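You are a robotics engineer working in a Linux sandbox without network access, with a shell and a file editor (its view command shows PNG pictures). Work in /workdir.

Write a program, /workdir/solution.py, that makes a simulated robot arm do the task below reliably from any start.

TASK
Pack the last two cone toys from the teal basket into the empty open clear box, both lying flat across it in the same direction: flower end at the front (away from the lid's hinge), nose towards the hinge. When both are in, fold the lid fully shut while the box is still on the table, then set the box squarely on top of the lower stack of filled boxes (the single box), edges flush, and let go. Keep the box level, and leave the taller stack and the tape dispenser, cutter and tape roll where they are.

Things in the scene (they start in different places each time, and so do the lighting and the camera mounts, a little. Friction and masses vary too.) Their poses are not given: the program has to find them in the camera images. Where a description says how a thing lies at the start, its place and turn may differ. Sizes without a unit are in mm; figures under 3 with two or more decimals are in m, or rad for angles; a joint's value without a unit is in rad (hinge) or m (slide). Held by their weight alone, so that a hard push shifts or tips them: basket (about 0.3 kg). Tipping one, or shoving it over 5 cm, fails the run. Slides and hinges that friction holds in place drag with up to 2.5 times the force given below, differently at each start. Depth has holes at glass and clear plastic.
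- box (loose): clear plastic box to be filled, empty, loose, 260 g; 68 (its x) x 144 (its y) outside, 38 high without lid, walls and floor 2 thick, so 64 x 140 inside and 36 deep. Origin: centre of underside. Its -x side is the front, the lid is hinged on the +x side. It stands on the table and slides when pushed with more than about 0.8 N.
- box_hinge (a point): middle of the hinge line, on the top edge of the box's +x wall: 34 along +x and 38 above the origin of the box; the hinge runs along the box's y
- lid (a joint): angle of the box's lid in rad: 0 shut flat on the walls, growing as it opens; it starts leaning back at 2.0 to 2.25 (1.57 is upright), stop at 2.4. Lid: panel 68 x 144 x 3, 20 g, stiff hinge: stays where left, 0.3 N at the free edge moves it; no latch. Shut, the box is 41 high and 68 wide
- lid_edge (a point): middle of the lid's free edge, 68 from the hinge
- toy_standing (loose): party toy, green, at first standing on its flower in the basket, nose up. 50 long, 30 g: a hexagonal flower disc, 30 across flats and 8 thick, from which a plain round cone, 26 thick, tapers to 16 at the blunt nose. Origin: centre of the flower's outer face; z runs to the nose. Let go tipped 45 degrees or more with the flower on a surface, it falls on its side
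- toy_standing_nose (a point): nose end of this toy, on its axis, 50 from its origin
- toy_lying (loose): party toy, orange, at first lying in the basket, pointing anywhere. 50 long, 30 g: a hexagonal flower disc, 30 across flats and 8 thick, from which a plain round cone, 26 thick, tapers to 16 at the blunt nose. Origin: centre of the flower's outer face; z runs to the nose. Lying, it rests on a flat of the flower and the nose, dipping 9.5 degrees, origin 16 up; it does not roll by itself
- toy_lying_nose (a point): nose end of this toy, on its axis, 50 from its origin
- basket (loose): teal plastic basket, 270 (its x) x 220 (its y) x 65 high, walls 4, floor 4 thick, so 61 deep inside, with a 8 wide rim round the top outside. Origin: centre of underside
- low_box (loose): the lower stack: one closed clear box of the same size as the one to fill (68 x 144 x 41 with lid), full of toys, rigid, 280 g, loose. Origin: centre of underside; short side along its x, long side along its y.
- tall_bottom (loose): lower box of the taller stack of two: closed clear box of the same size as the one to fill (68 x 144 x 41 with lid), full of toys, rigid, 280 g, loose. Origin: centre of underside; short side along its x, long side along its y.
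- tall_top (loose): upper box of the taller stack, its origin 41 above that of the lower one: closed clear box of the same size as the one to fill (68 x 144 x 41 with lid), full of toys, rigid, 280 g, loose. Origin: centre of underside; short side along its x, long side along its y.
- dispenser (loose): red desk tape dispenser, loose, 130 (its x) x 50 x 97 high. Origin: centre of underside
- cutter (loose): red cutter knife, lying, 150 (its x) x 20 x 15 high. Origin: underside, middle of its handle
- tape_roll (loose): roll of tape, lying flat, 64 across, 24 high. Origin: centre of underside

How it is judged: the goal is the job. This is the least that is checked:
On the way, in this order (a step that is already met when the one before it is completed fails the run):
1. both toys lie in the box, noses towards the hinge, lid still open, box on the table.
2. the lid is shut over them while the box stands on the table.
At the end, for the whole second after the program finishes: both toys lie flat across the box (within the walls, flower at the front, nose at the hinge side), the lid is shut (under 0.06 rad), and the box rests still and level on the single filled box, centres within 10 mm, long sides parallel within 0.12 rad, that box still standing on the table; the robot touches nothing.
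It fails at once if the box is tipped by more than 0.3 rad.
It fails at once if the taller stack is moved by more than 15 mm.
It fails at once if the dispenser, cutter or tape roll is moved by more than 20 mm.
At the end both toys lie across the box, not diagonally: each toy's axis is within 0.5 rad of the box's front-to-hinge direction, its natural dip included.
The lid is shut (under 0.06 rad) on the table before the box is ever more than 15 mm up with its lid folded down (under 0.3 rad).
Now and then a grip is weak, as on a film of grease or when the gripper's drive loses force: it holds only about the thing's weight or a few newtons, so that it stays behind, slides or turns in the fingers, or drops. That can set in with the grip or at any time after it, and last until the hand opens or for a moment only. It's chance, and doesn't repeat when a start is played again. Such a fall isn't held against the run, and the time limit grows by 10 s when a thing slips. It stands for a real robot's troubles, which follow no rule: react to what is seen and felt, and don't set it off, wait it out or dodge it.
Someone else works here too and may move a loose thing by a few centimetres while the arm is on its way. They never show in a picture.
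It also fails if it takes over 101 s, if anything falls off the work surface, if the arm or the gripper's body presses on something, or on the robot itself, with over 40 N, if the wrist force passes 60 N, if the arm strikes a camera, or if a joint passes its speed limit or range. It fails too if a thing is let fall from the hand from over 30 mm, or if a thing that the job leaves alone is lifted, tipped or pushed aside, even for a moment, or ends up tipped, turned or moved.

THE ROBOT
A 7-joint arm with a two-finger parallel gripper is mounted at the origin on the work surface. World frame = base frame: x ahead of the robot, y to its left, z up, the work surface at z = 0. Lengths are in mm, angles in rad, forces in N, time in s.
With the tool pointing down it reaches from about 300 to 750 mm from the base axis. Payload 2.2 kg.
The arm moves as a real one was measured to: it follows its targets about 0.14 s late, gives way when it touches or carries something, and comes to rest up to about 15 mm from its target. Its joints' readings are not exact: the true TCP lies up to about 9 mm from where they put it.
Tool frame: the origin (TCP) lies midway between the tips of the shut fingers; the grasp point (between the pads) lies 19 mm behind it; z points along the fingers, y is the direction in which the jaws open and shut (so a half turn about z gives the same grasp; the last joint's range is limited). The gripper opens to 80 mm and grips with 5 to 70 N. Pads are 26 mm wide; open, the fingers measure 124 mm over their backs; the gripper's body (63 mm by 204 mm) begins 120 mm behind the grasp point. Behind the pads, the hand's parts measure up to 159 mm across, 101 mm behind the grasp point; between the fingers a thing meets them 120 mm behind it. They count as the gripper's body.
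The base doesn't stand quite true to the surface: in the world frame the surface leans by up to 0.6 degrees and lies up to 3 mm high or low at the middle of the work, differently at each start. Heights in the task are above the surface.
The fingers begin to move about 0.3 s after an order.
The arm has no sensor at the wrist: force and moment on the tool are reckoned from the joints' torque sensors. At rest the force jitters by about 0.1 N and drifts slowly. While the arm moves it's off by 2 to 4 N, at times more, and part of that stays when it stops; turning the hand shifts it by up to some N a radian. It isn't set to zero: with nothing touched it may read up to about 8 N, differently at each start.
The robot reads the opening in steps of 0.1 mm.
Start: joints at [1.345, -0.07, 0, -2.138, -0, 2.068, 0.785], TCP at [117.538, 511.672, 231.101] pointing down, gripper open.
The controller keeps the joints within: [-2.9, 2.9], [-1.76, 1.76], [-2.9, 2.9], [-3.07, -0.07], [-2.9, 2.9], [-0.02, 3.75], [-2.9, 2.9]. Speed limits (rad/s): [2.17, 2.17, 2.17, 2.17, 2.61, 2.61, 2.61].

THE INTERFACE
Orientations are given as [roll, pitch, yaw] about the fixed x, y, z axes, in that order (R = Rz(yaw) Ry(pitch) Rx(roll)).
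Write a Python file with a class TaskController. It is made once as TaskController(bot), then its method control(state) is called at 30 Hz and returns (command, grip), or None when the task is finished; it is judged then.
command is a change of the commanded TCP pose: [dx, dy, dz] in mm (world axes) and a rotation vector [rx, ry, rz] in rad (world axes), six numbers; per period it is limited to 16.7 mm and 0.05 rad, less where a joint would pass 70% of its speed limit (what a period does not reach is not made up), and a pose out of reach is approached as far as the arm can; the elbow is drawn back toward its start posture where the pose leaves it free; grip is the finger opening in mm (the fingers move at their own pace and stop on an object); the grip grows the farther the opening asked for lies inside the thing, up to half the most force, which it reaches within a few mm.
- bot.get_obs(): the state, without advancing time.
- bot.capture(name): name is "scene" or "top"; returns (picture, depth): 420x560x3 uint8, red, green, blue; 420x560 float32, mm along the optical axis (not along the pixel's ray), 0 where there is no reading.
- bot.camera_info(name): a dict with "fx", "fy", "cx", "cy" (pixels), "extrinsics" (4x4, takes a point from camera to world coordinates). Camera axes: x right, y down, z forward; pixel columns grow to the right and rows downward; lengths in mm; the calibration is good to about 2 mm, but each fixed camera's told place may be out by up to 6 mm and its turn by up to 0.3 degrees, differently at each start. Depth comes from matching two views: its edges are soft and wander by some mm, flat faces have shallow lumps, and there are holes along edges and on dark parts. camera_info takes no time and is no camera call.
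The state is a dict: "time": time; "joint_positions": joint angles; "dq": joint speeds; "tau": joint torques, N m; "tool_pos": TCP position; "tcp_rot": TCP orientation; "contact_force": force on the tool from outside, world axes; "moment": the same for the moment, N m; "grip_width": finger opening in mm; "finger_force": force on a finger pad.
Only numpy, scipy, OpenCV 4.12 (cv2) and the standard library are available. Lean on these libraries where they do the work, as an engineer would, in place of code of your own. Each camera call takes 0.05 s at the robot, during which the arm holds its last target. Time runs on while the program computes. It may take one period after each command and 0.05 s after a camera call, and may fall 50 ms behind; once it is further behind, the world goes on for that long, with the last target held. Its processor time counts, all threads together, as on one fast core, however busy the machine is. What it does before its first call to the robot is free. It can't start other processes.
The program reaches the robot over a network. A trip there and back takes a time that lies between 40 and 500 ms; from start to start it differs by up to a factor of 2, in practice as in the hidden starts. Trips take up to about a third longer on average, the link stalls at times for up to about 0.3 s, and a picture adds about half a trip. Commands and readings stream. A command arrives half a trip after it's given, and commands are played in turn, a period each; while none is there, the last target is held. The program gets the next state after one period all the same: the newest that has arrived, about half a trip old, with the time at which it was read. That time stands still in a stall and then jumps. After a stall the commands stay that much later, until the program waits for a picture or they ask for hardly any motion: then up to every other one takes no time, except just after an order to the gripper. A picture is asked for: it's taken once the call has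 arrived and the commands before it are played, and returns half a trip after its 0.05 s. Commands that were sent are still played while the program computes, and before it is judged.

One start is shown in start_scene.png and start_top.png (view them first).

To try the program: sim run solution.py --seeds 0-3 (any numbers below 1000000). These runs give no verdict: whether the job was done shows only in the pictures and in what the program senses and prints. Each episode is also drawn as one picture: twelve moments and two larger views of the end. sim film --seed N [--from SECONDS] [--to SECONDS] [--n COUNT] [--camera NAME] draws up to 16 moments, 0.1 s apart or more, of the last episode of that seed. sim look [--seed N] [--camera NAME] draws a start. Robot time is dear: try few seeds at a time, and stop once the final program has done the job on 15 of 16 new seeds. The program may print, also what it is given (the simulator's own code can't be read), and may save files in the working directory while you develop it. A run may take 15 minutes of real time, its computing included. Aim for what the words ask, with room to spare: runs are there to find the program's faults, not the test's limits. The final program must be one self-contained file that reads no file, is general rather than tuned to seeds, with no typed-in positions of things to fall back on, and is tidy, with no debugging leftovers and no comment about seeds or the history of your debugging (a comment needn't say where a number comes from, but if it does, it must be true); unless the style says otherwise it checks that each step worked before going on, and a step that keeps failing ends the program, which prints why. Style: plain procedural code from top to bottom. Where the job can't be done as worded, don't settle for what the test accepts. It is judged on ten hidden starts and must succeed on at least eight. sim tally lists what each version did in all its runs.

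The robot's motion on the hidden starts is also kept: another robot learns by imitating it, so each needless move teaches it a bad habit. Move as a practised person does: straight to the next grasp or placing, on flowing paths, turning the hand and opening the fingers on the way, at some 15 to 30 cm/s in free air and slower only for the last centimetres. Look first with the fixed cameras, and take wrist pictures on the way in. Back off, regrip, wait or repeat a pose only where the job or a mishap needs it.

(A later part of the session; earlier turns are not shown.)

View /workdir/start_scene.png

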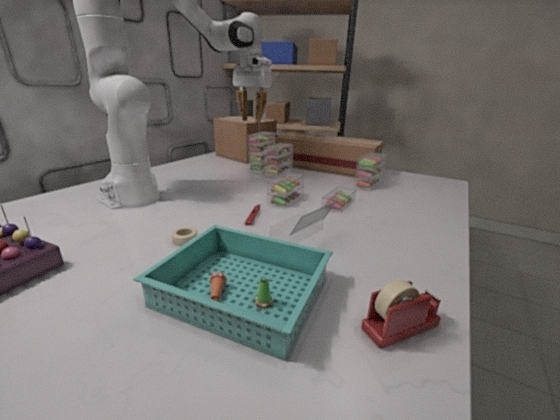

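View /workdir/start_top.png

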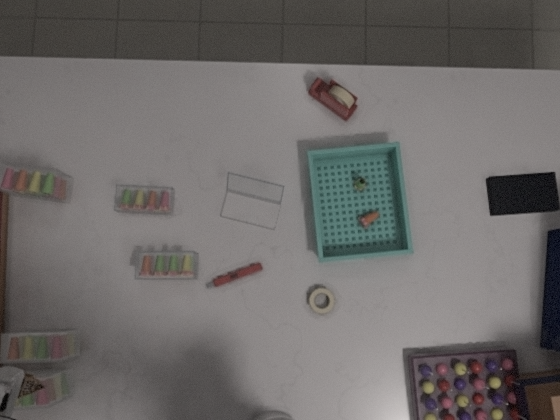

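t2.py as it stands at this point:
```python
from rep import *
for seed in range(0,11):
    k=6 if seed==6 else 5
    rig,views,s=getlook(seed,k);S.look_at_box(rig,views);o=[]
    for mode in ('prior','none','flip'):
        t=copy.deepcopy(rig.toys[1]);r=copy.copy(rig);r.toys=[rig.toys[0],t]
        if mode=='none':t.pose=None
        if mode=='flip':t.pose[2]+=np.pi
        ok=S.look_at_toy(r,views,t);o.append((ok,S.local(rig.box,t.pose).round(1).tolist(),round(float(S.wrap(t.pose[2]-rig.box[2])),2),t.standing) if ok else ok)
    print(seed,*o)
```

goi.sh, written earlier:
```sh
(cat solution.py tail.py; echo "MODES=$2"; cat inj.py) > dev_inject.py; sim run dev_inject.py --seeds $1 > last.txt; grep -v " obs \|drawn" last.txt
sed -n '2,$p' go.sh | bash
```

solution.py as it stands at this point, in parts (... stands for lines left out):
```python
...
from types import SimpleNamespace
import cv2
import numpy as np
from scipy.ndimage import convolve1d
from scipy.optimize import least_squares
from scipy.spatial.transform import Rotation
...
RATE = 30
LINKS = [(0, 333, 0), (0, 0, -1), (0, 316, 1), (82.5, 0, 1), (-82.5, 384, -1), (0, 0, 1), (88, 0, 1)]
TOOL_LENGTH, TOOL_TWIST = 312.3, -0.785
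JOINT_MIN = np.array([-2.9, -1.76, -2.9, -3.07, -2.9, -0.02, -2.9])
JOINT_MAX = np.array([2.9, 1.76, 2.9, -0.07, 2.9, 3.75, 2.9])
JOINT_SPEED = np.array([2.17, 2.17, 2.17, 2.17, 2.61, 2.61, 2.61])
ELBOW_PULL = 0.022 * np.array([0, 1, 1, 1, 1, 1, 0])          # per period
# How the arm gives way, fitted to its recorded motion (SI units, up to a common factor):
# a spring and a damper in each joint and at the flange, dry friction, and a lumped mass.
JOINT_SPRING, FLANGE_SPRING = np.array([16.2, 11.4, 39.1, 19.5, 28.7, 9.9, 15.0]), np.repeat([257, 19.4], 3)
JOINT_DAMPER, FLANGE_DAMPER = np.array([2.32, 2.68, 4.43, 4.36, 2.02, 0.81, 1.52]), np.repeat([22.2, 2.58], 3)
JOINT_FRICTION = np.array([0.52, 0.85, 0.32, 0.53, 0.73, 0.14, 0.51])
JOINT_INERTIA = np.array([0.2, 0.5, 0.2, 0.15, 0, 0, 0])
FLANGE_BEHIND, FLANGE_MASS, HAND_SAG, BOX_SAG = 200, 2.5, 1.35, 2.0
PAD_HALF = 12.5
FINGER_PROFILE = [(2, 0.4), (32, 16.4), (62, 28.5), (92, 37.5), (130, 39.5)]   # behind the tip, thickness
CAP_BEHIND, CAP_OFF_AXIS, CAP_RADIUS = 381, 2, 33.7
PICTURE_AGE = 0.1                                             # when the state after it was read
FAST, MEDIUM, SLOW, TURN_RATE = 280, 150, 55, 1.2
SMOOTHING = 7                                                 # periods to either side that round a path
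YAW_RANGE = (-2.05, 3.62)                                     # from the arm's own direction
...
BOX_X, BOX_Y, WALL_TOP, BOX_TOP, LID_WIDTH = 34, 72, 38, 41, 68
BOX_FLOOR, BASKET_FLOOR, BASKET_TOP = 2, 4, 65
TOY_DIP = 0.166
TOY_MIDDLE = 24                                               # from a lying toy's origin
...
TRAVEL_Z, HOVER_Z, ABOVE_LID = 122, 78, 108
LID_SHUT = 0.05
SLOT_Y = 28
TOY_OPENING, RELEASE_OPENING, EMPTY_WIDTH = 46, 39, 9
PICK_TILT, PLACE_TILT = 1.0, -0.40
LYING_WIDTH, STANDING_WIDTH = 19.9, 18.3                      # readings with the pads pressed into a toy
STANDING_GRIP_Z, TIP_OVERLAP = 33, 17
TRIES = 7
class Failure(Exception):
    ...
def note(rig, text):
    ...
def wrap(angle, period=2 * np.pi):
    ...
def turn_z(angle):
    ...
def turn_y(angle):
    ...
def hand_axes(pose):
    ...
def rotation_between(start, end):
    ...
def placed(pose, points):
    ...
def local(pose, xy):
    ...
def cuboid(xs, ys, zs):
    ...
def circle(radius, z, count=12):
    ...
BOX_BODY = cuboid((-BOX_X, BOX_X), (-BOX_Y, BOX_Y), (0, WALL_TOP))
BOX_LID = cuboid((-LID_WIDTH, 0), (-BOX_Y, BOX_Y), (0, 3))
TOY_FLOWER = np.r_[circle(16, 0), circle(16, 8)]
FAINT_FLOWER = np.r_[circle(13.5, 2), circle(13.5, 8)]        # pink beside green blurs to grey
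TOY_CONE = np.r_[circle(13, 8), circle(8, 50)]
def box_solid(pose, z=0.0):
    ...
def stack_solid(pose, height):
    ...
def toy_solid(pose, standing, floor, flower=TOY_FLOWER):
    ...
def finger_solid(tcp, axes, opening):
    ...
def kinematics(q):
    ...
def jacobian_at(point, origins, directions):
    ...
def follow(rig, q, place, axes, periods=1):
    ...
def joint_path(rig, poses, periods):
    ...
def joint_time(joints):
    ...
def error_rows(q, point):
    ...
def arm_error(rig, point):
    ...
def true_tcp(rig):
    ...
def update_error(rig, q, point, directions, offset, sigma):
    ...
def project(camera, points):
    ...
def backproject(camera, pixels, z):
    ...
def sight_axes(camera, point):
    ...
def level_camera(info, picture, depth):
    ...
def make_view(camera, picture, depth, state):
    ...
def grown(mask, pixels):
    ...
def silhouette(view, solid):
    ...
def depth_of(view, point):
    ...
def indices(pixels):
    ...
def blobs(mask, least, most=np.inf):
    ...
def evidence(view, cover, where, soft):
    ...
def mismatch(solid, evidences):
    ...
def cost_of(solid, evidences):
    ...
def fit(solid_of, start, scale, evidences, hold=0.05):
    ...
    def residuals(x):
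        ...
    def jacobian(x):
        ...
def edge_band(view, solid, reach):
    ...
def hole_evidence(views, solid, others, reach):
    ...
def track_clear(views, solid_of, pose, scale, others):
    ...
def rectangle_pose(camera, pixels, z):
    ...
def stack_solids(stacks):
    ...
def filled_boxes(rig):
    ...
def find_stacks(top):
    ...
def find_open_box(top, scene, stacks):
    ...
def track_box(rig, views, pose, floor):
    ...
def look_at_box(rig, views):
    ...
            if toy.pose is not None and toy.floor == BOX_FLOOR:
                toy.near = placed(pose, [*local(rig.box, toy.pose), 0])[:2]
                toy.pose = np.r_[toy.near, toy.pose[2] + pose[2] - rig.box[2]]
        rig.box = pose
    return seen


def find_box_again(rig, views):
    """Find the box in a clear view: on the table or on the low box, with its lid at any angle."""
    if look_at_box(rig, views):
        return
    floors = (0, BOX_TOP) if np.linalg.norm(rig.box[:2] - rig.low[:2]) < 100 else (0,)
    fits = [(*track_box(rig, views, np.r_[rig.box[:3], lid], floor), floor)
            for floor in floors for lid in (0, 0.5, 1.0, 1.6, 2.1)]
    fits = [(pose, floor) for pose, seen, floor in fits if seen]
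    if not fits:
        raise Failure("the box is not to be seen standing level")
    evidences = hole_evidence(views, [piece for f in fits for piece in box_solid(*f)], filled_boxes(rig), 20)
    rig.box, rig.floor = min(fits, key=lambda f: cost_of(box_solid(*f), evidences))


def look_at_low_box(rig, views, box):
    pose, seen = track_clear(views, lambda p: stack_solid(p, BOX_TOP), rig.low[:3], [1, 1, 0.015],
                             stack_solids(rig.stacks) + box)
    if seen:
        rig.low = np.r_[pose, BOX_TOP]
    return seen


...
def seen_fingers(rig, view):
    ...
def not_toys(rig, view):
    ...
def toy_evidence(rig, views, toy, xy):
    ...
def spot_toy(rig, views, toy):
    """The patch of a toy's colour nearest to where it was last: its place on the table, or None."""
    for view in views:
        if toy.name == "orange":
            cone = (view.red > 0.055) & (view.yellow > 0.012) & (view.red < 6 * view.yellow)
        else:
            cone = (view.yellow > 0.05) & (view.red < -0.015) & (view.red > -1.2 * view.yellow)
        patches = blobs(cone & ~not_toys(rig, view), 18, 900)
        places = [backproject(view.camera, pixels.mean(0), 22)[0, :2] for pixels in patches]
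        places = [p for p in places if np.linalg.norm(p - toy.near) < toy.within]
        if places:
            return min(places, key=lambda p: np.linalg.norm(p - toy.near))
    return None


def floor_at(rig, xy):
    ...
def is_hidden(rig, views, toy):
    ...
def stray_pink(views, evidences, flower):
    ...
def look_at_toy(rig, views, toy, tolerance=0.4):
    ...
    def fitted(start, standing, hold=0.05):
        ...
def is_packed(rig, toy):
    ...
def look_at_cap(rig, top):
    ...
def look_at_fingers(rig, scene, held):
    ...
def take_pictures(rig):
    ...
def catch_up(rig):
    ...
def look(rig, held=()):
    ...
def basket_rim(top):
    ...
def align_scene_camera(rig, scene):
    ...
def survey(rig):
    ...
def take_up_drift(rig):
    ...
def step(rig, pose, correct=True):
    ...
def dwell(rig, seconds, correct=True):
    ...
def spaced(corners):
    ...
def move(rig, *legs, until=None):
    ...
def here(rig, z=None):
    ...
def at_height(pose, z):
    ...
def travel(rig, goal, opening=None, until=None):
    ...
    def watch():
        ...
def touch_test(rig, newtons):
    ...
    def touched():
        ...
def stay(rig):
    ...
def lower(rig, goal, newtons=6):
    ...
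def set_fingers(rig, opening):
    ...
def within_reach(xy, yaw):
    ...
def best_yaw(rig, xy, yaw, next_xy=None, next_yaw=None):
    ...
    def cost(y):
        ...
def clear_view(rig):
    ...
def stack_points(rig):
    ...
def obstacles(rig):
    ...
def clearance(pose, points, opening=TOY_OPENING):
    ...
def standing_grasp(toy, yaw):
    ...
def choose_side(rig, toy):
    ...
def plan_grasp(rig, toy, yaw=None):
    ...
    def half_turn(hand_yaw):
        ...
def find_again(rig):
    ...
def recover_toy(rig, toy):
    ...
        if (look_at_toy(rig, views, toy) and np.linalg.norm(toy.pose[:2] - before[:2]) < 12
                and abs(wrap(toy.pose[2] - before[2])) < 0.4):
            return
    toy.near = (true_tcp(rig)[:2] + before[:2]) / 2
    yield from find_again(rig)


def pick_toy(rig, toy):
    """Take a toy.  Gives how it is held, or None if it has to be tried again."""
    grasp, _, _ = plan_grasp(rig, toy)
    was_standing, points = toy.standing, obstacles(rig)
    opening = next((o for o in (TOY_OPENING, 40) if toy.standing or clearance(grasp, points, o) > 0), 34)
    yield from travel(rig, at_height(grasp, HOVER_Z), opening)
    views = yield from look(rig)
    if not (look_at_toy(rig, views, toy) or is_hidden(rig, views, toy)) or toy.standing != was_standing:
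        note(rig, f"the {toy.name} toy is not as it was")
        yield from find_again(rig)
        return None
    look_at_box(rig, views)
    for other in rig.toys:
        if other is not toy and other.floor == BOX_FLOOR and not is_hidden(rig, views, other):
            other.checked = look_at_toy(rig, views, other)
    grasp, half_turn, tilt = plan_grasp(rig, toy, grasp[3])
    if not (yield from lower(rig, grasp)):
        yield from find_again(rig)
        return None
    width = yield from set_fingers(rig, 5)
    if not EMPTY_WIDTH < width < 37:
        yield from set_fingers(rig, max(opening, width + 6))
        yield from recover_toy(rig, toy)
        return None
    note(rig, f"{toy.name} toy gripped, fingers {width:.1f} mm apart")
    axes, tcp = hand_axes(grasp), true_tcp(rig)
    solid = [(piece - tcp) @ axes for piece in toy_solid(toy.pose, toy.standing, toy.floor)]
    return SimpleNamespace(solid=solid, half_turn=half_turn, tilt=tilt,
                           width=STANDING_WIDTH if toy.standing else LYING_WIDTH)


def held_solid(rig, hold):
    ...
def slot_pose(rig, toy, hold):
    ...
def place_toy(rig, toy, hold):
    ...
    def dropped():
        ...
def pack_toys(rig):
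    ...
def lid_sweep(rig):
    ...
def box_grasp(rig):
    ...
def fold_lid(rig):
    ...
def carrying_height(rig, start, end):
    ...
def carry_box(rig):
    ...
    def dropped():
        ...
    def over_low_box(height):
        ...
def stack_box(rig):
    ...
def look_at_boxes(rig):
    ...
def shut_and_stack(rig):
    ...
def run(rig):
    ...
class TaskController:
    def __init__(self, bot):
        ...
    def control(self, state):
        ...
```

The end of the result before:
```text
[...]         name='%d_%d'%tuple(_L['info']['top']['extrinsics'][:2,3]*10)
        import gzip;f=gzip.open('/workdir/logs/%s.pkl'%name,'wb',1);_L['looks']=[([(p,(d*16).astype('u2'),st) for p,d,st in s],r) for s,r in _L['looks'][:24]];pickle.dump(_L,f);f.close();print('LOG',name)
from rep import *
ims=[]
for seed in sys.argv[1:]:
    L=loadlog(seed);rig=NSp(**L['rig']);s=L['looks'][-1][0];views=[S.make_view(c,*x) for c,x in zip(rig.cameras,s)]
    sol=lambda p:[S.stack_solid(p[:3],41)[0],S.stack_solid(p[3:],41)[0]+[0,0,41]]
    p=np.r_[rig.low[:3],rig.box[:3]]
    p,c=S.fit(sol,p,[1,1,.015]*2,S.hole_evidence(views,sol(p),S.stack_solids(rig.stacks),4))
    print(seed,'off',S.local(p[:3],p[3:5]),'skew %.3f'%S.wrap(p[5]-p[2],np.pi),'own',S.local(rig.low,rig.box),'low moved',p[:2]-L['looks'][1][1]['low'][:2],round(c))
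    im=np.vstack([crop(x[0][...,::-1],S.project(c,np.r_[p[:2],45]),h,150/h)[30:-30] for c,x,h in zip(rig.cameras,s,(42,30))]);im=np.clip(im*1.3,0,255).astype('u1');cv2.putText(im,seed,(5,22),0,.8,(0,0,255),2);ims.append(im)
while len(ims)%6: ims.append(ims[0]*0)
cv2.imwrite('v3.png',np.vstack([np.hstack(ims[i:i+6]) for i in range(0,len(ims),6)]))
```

```bash
cd /workdir && python3 - <<'P'
s=open('solution.py').read()
a="""        rig.low = np.r_[pose, BOX_TOP]
    return seen
"""
assert s.count(a)==1
s=s.replace(a,"""        rig.low = np.r_[pose, BOX_TOP]
""")
a="""# How the arm gives way, fitted to its recorded motion (SI units, up to a common factor):
# a spring and a damper in each joint and at the flange, dry friction, and a lumped mass.
"""
assert a in s
s=s.replace(a,"""# How the arm gives way (SI units, up to a common factor): a spring and a damper in each joint
# and at the flange, dry friction, and a lumped mass.
""")
s=s.replace("not_toys(rig, view), 18, 900)","not_toys(rig, view), 18, 1800)")
open('solution.py','w').write(s)
P
bash goi.sh 1 "{'3635_70':'drop1'}"
```

```text
seed 1: ran (18.42 s, 1.48 s of it while the program computed)
  peaks (forces smoothed over 0.04 s; joint_speed as a share of its limit): {'wrist_N': 11.38, 'joint_speed': 0.5}
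  printed:
    INJECT drop1
      6.8 s  orange toy gripped, fingers 19.2 mm apart
      8.7 s  the orange toy is not in the fingers
     13.6 s  met something 30.4 mm early
     15.8 s  giving up: the box is not to be seen standing level
    LOG 3635_70
1 run
```

```bash
cd /workdir && cat inj.py show.py rep.py; grep drawn last.txt; python3 show.py 1 o
```

```text

_TC2=TaskController
class TaskController(_TC2):
    def __init__(s,bot):
        super().__init__(bot);k='%d_%d'%tuple(bot.camera_info('top')['extrinsics'][:2,3]*10)
        s.mode=MODES.get(k);s.n=0;s.g=80;s.left=None;print('INJECT',s.mode)
        if s.mode=='lid':
            global lid_sweep
            o=lid_sweep;c=[0]
            def ls(rig):
                c[0]+=1;w=o(rig)
                if c[0]==2: w=w[:6]+[w[5]+[0,0,40,0,0],at_height(w[-1],130)+np.r_[placed([0,0,rig.box[2]],[-70,0,0]),0,0]]
                return w
            lid_sweep=ls
    def control(s,st):
        o=super().control(st)
        if o is None: return o
        c,g=o;r=s.rig;m=s.mode
        if g!=s.g and g in(5,50): s.n+=1;s.z=r.pose[2];s.p=r.pose[:2].copy()
        s.g=g
        if s.left is None and g in (5,50):
            d=np.linalg.norm(r.pose[:2]-s.p);db=np.linalg.norm(r.pose[:2]-r.box[:2])
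            if (m=='stay1' and s.n==1 and st['grip_width']<25) or (m=='drop1' and s.n==1 and r.pose[2]>90) or (m=='drop2' and s.n==2 and d>130) or (m=='dropbox2' and s.n==2 and db<25) or (m=='boxstay' and g==50 and st['grip_width']<70) or (m=='boxdrop' and g==50 and r.pose[2]>60): s.left=22 if 'stay' in m else 12
            if (m=='weak1' and s.n==1 or m=='weak2' and s.n==2) and r.pose[2]>60: s.left=10**4;s.w=24.0 if s.n==1 else 23.2
        if s.left:
            s.left-=1
            if g not in (5,50): s.left=0
            else: g=s.w if 'weak' in m else 80 if g==50 else 38
        return c,g
from lib import *
import solution as S,sys
np.set_printoptions(precision=2,suppress=True,linewidth=170)
L=loadlog(sys.argv[1]);cams=L['rig']['cameras'];log=L['log']
t=np.array([l[0]['time'] for l in log]);P=np.array([l[0]['tool_pos'] for l in log]);R=np.array([l[1] for l in log]);n=len(L['rig']['wanted'])
print('delay',n)
F=np.array([l[0]['contact_force'] for l in log])
er=np.array([S.rotation_between(S.hand_axes(a),Rot.from_euler('xyz',l[0]['tcp_rot']).as_matrix()) for a,l in zip(R[:-n],log[n:])])
plot([(t[n:],(P[n:]-R[:-n,:3]).clip(-15,15)),(t,np.array([l[2][:3] for l in log])),(t,np.c_[P[:,2],R[:,2]].clip(0,140)),(t[n:],er),(t,F),(t,[(l[3],l[0]['grip_width'],l[0]['finger_force']) for l in log]),(t,[l[0]['joint_positions'] for l in log])],'v.png',W=2000)
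ims=[]
for i,(s,r) in enumerate(L['looks'][1:],1):
    r2=L['looks'][i+1][1] if i+1<len(L['looks']) else r
    st=s[1][2];c=st['tool_pos']*[1,1,0]+[0,0,40]
    if c[0]<320: c=np.r_[r2['box'][:2],30]
    o=[]
    for j,h in((0,50),(1,50)):
        cc=S.project(cams[j],c);im=crop(s[j][0][...,::-1],cc,h,200/h);im=np.clip(im*1.35,0,255).astype('u1')
        if len(sys.argv)>2:
          tcp,ax,_,_=S.kinematics(s[j][2]['joint_positions'])
          for p in S.box_solid(r2['box'])+[p for x in r2['toys'] if x.pose is not None for p in S.toy_solid(x.pose,x.standing,x.floor)]+S.finger_solid(tcp+S.error_rows(st['joint_positions'],tcp)@r2['error'],ax,st['grip_width']):
            cv2.polylines(im,[((cv2.convexHull(S.project(cams[j],p))[:,0]-cc+h)*200/h).round().astype('i4')],True,(0,255,0),1)
        o.append(im)
    im=np.vstack(o);cv2.putText(im,'%d: %.1f'%(i,st['time']),(5,20),0,.7,(0,255,255),2);ims.append(im)
while len(ims)%5: ims.append(ims[0]*0)
cv2.imwrite('v2.png',np.vstack([np.hstack(ims[i:i+5]) for i in range(0,len(ims),5)]))
from lib import *
import solution as S,sys,copy
from types import SimpleNamespace as NSp
np.set_printoptions(precision=2,suppress=True,linewidth=170)
def getlook(seed,i):
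    L=loadlog(seed);s,r=L['looks'][i];rig=NSp(**L['rig']);vars(rig).update(copy.deepcopy(r));rig.state=s[1][2];rig.floor=r.get('floor',0)
    for t,f in zip(rig.toys,(S.TOY_FLOWER,S.FAINT_FLOWER)): t.flower=f;t.checked=getattr(t,'checked',False)
    for c in rig.cameras: c.coloured=getattr(c,'coloured',np.zeros((420,560),bool))
    views=[S.make_view(c,*x) for c,x in zip(rig.cameras,s)]
    rig.covariance[:3,:3]+=.36*np.eye(3);S.look_at_cap(rig,views[0]);S.look_at_fingers(rig,views[1],[])
    return rig,views,s
def toyview(rig,views,s,toy):
    ev=S.toy_evidence(rig,views,toy,toy.pose);o=[]
    for v,x in zip(views,s):
        c=S.project(v.camera,np.r_[toy.pose[:2],20]);m=np.zeros((420,560,3),'u1');m[...,0]=90
        for e in ev:
            if e[0] is v.camera: p=e[1].astype(int);m[p[:,1],p[:,0]]=(e[2]*255)[:,None]
        for im in (np.clip(x[0][...,::-1]*1.3,0,255).astype('u1'),m):
            im=crop(im,c,25,5,0)
            for p in S.toy_solid(toy.pose,toy.standing,toy.floor): cv2.polylines(im,[((cv2.convexHull(S.project(v.camera,p))[:,0]-c+25)*5).round().astype('i4')],True,(0,255,0),1)
            o.append(im)
    return np.hstack(o)
if __name__=='__main__':
    ims=[]
    for a in sys.argv[1:]:
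        seed,i=a.split(':');rig,views,s=getlook(seed,int(i));b=rig.box.copy();print(a,S.look_at_box(rig,views),rig.box-b)
        for toy in rig.toys:
            ok=S.look_at_toy(rig,views,toy);print('  ',toy.name,ok,toy.pose is not None and (S.local(rig.box,toy.pose),round(S.wrap(toy.pose[2]-rig.box[2]),2),toy.standing))
            ims.append(toyview(rig,views,s,toy) if toy.pose is not None else np.zeros((250,1000,3),'u1'))
    cv2.imwrite('v.png',np.vstack([np.hstack(ims[i:i+2]) for i in range(0,len(ims),2)]))
seed 1 drawn, picture: /workdir/pics/film_43_1.png
delay 5
```

View /workdir/v2.png

View /workdir/pics/film_43_1.png

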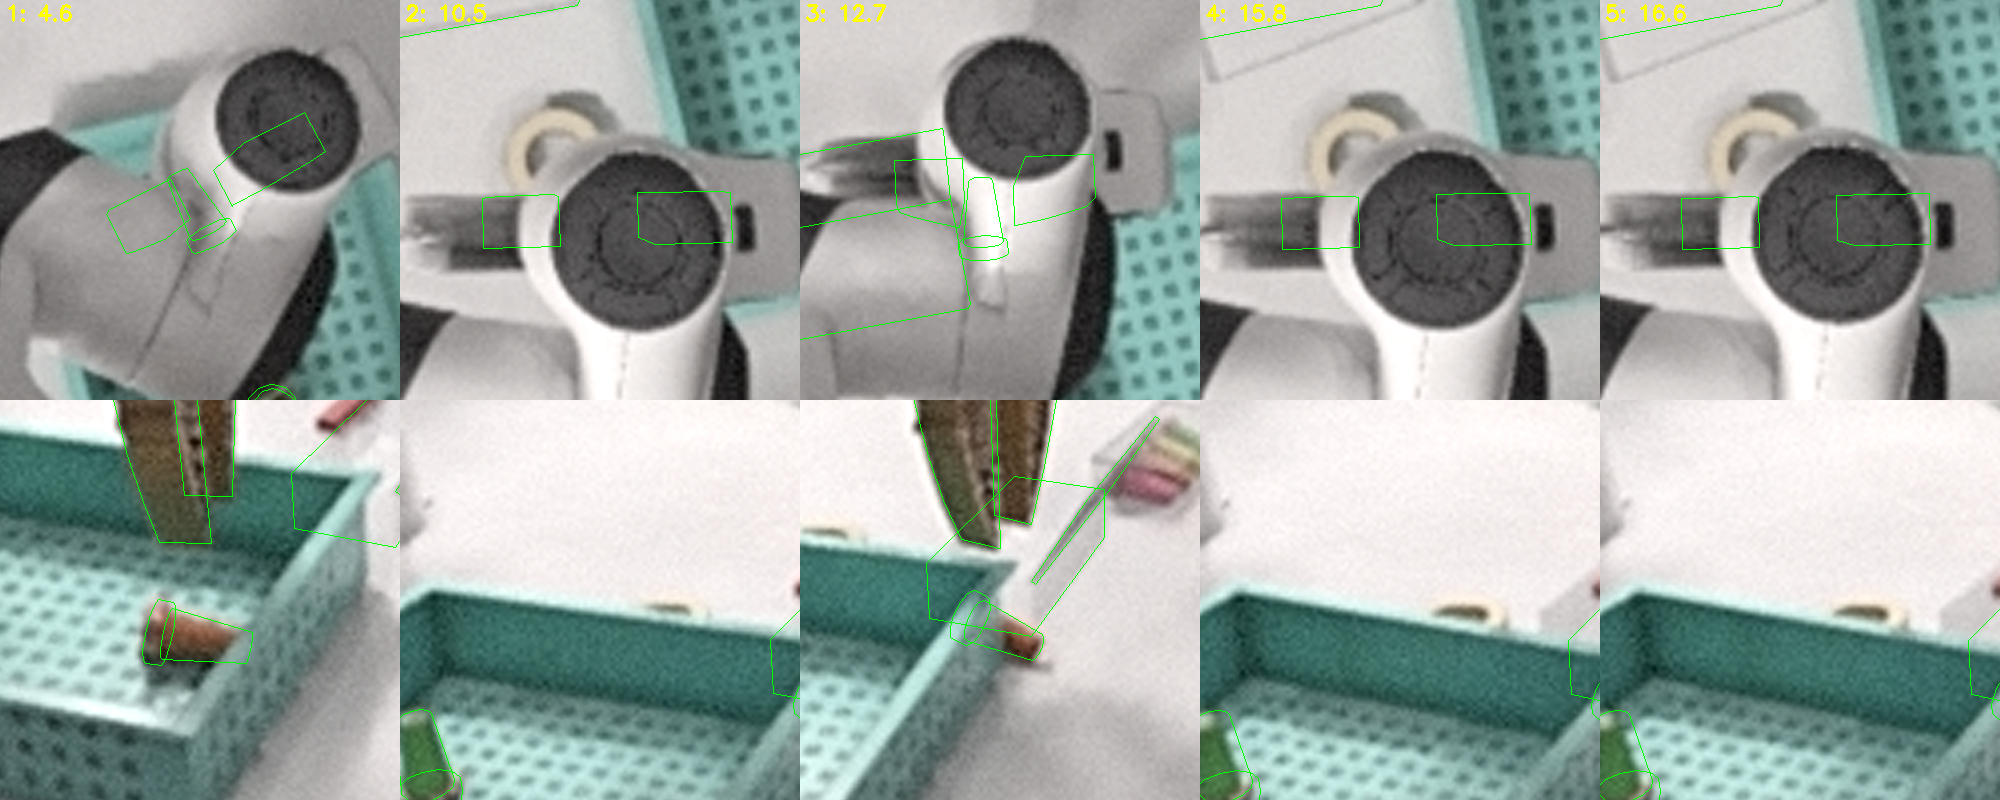

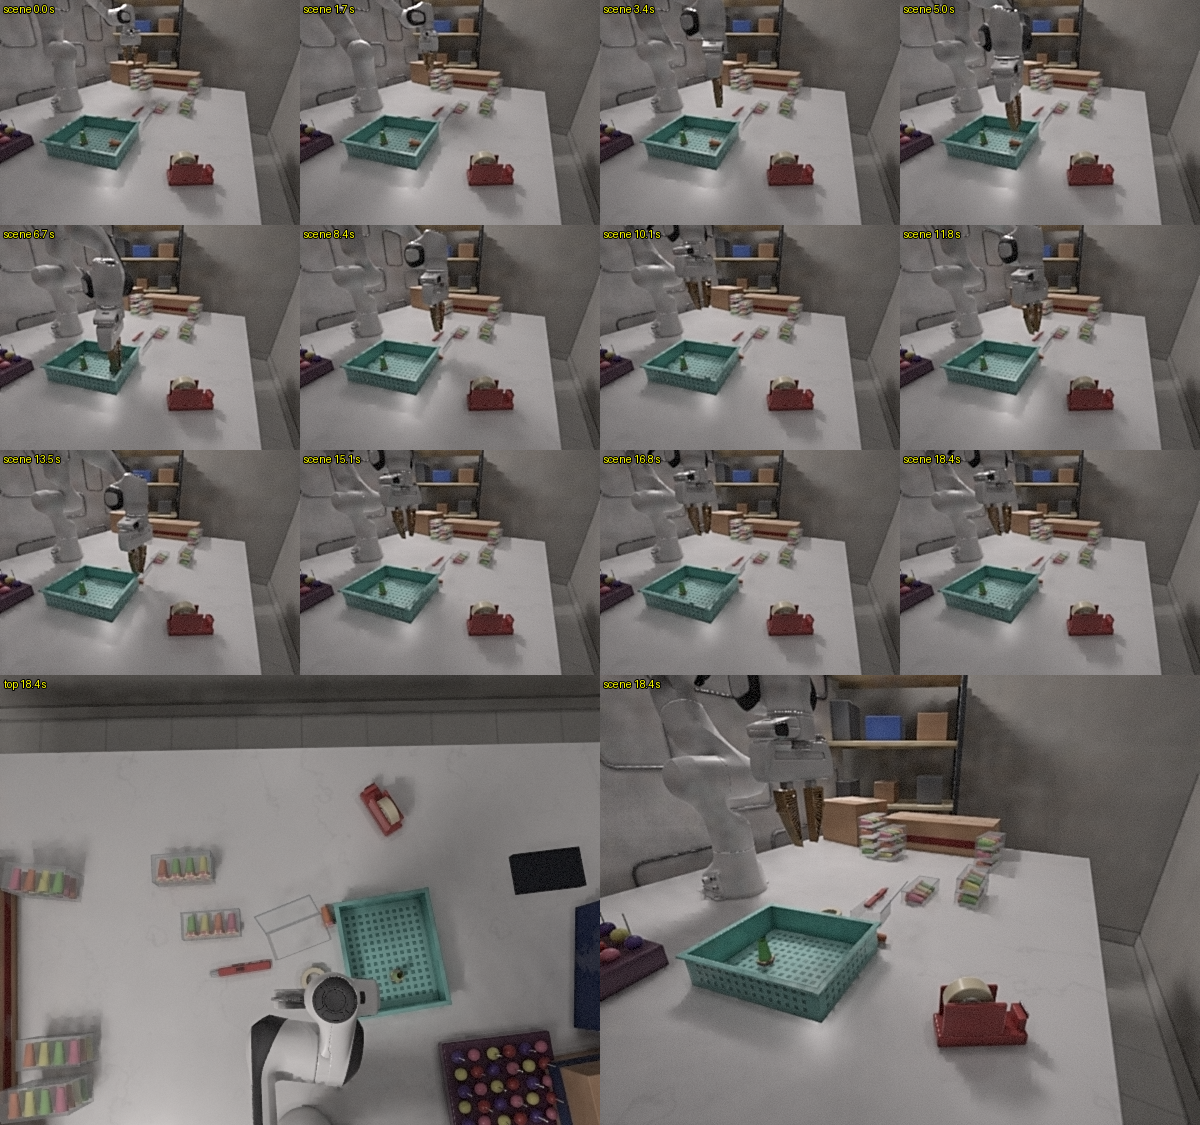

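```bash
cd /workdir && cp solution.py sol_v4.py && python3 - <<'P'
s=open('solution.py').read()
def rep(a,b):
    global s
    assert s.count(a)==1,a
    s=s.replace(a,b)
rep('''    fits = [(*track_box(rig, views, np.r_[rig.box[:3], lid], floor), floor)
            for floor in floors for lid in (0, 0.5, 1.0, 1.6, 2.1)]
    fits = [(pose, floor) for pose, seen, floor in fits if seen]
    if not fits:
        raise Failure("the box is not to be seen standing level")
''','''    for turn in (0, 0.3, -0.3):
        fits = [(*track_box(rig, views, np.r_[rig.box[:2], rig.box[2] + turn, lid], floor), floor)
                for floor in floors for lid in (0, 0.5, 1.0, 1.6, 2.1)]
        fits = [(pose, floor) for pose, seen, floor in fits if seen]
        if fits:
            break
    else:
        raise Failure("the box is not to be seen standing level")
''')
rep('''def pick_toy(rig, toy):
''','''def roomiest_grasp(rig, toy, points):
    """Of all ways to take a lying toy from above, the pose and opening with most room for the fingers."""
    corners, choices = np.vstack(toy_solid(toy.pose, False, toy.floor)), []
    for turn in np.arange(-4, 4) * np.pi / 8:
        yaw = best_yaw(rig, toy.pose, toy.pose[2] + turn)
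        across = (corners[:, :2] - toy.pose[:2]) @ [-np.sin(yaw), np.cos(yaw)]
        for shift in (0, -7, 7):
            pose = np.r_[placed([*toy.pose[:2], yaw], [shift, (across.min() + across.max()) / 2, toy.floor + 6]), yaw, 0]
            opening = np.ptp(across) + 12
            choices.append((min(clearance(pose, points, opening), 8) - 0.2 * abs(shift), pose, opening))
    return max(choices, key=lambda choice: choice[0])[1:]


def free_toy(rig, toy, points):
    """Move a toy that lies too close to a wall to a free place in the basket."""
    note(rig, f"the {toy.name} toy lies too close to something")
    grasp, opening = roomiest_grasp(rig, toy, points)
    yield from travel(rig, at_height(grasp, ABOVE_LID), opening)
    yield from look(rig)
    if (yield from lower(rig, grasp)) and (yield from set_fingers(rig, 5)) > EMPTY_WIDTH:
        others = [piece for t in rig.toys if t is not toy for piece in toy_solid(t.pose, t.standing, t.floor)]
        points, middle = np.vstack([points, *others]), cv2.minAreaRect(rig.basket)[0]
        places = [np.r_[middle[0] + x, middle[1] + y, BASKET_FLOOR + 7, grasp[3], 0]
                  for x in range(-60, 61, 20) for y in range(-60, 61, 20)]
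        place = max(places, key=lambda pose: clearance(pose, points, 80))
        yield from travel(rig, at_height(place, HOVER_Z))
        yield from lower(rig, place)
        toy.near = place[:2]
    yield from set_fingers(rig, opening)
    yield from find_again(rig)


def pick_toy(rig, toy):
''')
rep('''    opening = next((o for o in (TOY_OPENING, 40) if toy.standing or clearance(grasp, points, o) > 0), 34)
''','''    opening = next((o for o in (TOY_OPENING, 40, 34) if toy.standing or clearance(grasp, points, o) > -1), None)
    if opening is None:
        yield from free_toy(rig, toy, points)
        return None
''')
open('solution.py','w').write(s)
P
cat t_survey.py; ls logs; cat > t_free.py <<'P'
from rep import *
import glob,time
for f in sorted(glob.glob('logs/s*.pkl')):
    seed=f[6:-4]
    try:
        L=loadlog(seed);rig=NSp(**L['rig']);vars(rig).update(L['looks'][1][1]);toy=rig.toys[0]
        g=S.plan_grasp(rig,toy)[0];p=S.obstacles(rig);print(seed,[round(S.clearance(g,p,o),1) for o in (46,40,34)])
    except Exception as e: print(seed,e)
rig,views,s=getlook('1',4);t=time.time();b=rig.box.copy();S.find_box_again(rig,views);print(b,rig.box,time.time()-t)
rig,views,s=getlook('1',3);toy=rig.toys[0];p=S.obstacles(rig);g,o=S.roomiest_grasp(rig,toy,p);print(toy.pose,g,o,S.clearance(g,p,o))
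P
python3 t_free.py
```

```text
from lib import *
import solution as S, time, sys
np.set_printoptions(precision=2,suppress=True,linewidth=170)
class Bot:
    def __init__(s,d,i=0): s.d=d;s.i=i;s.t=0
    def capture(s,n): s.t+=.2;return s.d[n][s.i]
    def get_obs(s): return dict(s.d['st'],time=s.t)
    def camera_info(s,n): return s.d[n+'_info']
def overlay(im,cam,solids,c,h,s):
    o=crop(im[...,::-1],c,h,s)
    for p in solids: cv2.polylines(o,[((cv2.convexHull(S.project(cam,p))[:,0]-c+h)*s).round().astype('i4')],True,(0,255,0),1)
    return o
ims=[]
for k in range(12):
  d=load(k)
  for i in (0,1):
    c=S.TaskController(Bot(d,i));t=time.time()
    try: c.control(d['st'])
    except Exception as e: print(k,'EXC',repr(e));raise
    t=time.time()-t;r=c.rig
    if not hasattr(r,'toys') or any(x.pose is None for x in r.toys): continue
    print(k,'%.2f'%t,r.box,r.low,[s[3] for s in r.stacks],[(x.pose,x.standing,x.floor) for x in r.toys],r.cameras[1].place-d['scene_info']['extrinsics'][:3,3])
  sol=S.box_solid(r.box)+S.stack_solids(r.stacks+[r.low])+[p for x in r.toys for p in S.toy_solid(x.pose,x.standing,x.floor)]
  ims.append(np.hstack([overlay(d['top'][0][0],r.cameras[0],sol,np.array([280,220]),170,2)[140:-140],overlay(d['scene'][0][0],r.cameras[1],sol,np.array([230,255]),170,2)[140:-140]]))
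cv2.imwrite('v.png',np.vstack([np.hstack(ims[i:i+2]) for i in range(0,12,2)]))
s0.pkl
s1.pkl
s10.pkl
s2.pkl
s3.pkl
s4.pkl
s5.pkl
s6.pkl
s7.pkl
s8.pkl
s9.pkl
sold0.pkl
0 [np.float64(43.2), np.float64(46.0), np.float64(48.8)]
1 [np.float64(18.1), np.float64(20.2), np.float64(20.2)]
10 [np.float64(7.0), np.float64(7.0), np.float64(8.4)]
2 [np.float64(27.1), np.float64(30.1), np.float64(33.1)]
3 [np.float64(25.7), np.float64(26.5), np.float64(27.0)]
4 [np.float64(15.8), np.float64(16.9), np.float64(16.9)]
5 [np.float64(17.3), np.float64(20.3), np.float64(23.3)]
6 [np.float64(9.3), np.float64(12.2), np.float64(15.2)]
7 [np.float64(14.6), np.float64(17.6), np.float64(20.6)]
8 [np.float64(24.1), np.float64(27.1), np.float64(30.1)]
9 [np.float64(11.3), np.float64(11.6), np.float64(11.6)]
old0 [np.float64(42.0), np.float64(45.0), np.float64(48.0)]
Traceback (most recent call last):
  File "/workdir/t_free.py", line 9, in <module>
    rig,views,s=getlook('1',4);t=time.time();b=rig.box.copy();S.find_box_again(rig,views);print(b,rig.box,time.time()-t)
                                                              ~~~~~~~~~~~~~~~~^^^^^^^^^^^
  File "/workdir/solution.py", line 447, in find_box_again
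    raise Failure("the box is not to be seen standing level")
solution.Failure: the box is not to be seen standing level
```

```bash
cd /workdir && cat > t2.py <<'P'
from rep import *
rig,views,s=getlook('1',4);print(rig.box)
try: print(S.find_open_box(*views,rig.stacks+[rig.low]))
except Exception as e: print(e)
for turn in(0,.3,-.3):
  p,ok=S.track_box(rig,views,rig.box+[0,0,turn,0],0);ev=S.hole_evidence(views,S.box_solid(p),S.filled_boxes(rig),4);print(p,ok,[(round(S.cost_of(S.box_solid(p),[e])),len(e[1])) for e in ev])
o=[]
for v,x in zip(views,s):
    c=S.project(v.camera,np.r_[rig.box[:2],30])
    for im in (x[0][...,::-1],np.dstack([v.holes*255]*3)):
        im=crop(np.ascontiguousarray(im),c,60,4,0)
        for q in S.box_solid(p): cv2.polylines(im,[((cv2.convexHull(S.project(v.camera,q))[:,0]-c+60)*4).round().astype('i4')],True,(0,255,0),1)
        o.append(im)
cv2.imwrite('v.png',np.hstack(o))
P
python3 t2.py
```

View /workdir/v.png

```text
[485.65  34.74   0.16   2.11]
[469.56  13.95   0.37   2.27]
[469.62  13.62   0.36   2.25] False [(92, 1807), (167, 816)]
[469.6   13.62   0.36   2.25] False [(92, 1808), (167, 816)]
[469.64  13.58   0.36   2.25] False [(93, 1797), (166, 814)]
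```

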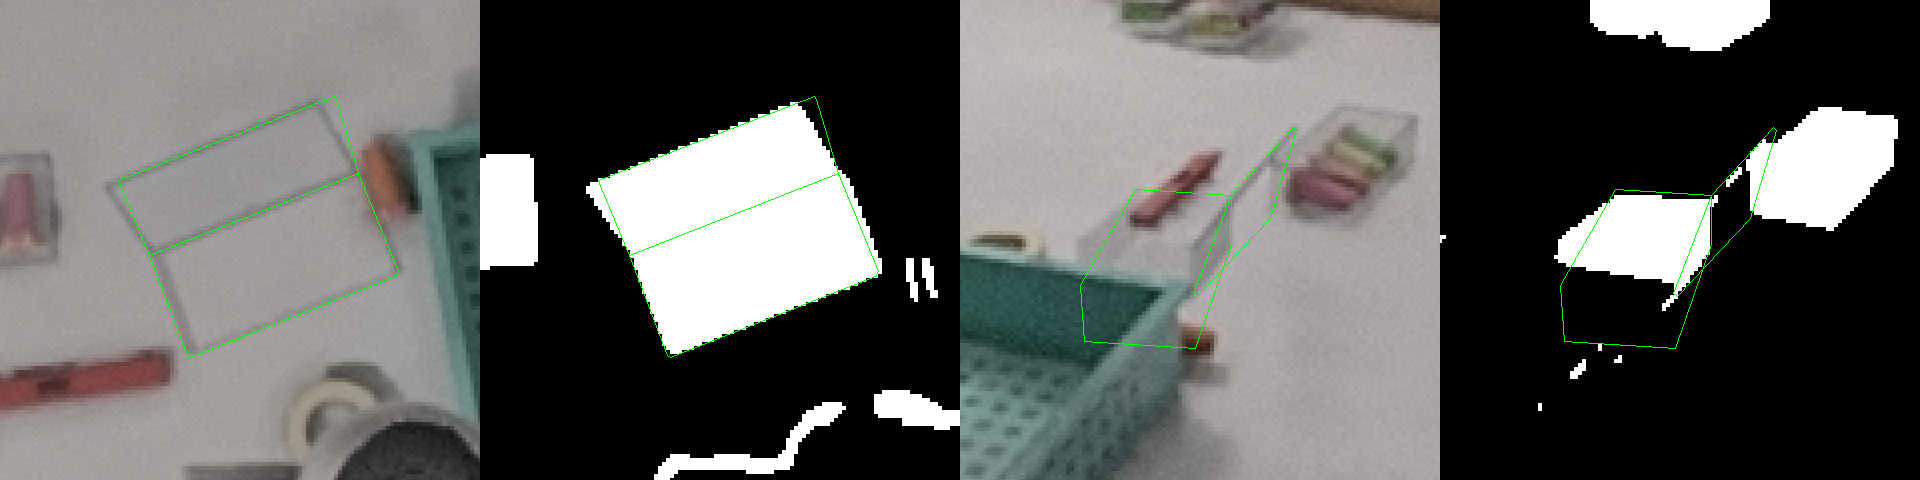

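```bash
cd /workdir && python3 - <<'P'
s=open('solution.py').read();o=open('sol_v4.py').read()
f=lambda s:s[s.index('def find_box_again'):s.index('def look_at_low_box')]
s=s.replace(f(s),f(o));open('solution.py','w').write(s)
P
cat > t2.py <<'P'
from rep import *
import time
rig,views,s=getlook('1',3);toy=rig.toys[0];p=S.obstacles(rig);t=time.time();g,o=S.roomiest_grasp(rig,toy,p);print(toy.pose,g,o,S.clearance(g,p,o),time.time()-t,len(p))
g=S.plan_grasp(rig,toy)[0];print([round(S.clearance(g,p,o),1) for o in (46,40,34)])
P
python3 t2.py; bash goi.sh 1,0 "{'3635_70':'drop1','3698_-122':'drop1'}"
```

```text
[520.95 -51.78   0.01] [520.95 -51.78   6.    -1.56   0.  ] 65.2784085010062 -2.3523137180849147 0.0031824111938476562 1787
[np.float64(-12.8), np.float64(-12.8), np.float64(-12.8)]
seed 1: ran (62.33 s, 1.99 s of it while the program computed)
  peaks (forces smoothed over 0.04 s; joint_speed as a share of its limit): {'wrist_N': 8.97, 'joint_speed': 0.51}
  printed:
    INJECT drop1
      6.9 s  orange toy gripped, fingers 19.3 mm apart
      8.7 s  the orange toy is not in the fingers
     10.5 s  the orange toy lies too close to something
     26.4 s  orange toy gripped, fingers 19.7 mm apart
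     30.9 s  orange toy laid in the box
     37.5 s  green toy gripped, fingers 19.2 mm apart
     44.1 s  green toy laid in the box
     50.7 s  box on the table, lid at -0.005 rad
     57.9 s  box on the stack, 0.4 mm off centre and 0.001 rad askew, lid at -0.016 rad
     57.9 s  done
    LOG 3635_70
seed 0: ran (53.08 s, 1.55 s of it while the program computed)
  peaks (forces smoothed over 0.04 s; joint_speed as a share of its limit): {'wrist_N': 9.22, 'joint_speed': 0.51}
  printed:
    INJECT drop1
      7.0 s  orange toy gripped, fingers 18.5 mm apart
      8.9 s  the orange toy is not in the fingers
     15.4 s  orange toy gripped, fingers 18.6 mm apart
     21.3 s  orange toy laid in the box
     26.7 s  green toy gripped, fingers 18.4 mm apart
     33.6 s  green toy laid in the box
     40.6 s  box on the table, lid at -0.012 rad
     46.1 s  met something 3.7 mm early
     48.2 s  box on the stack, 1.2 mm off centre and 0.001 rad askew, lid at 0.000 rad
     48.2 s  done
    LOG 3698_-122
2 run
```

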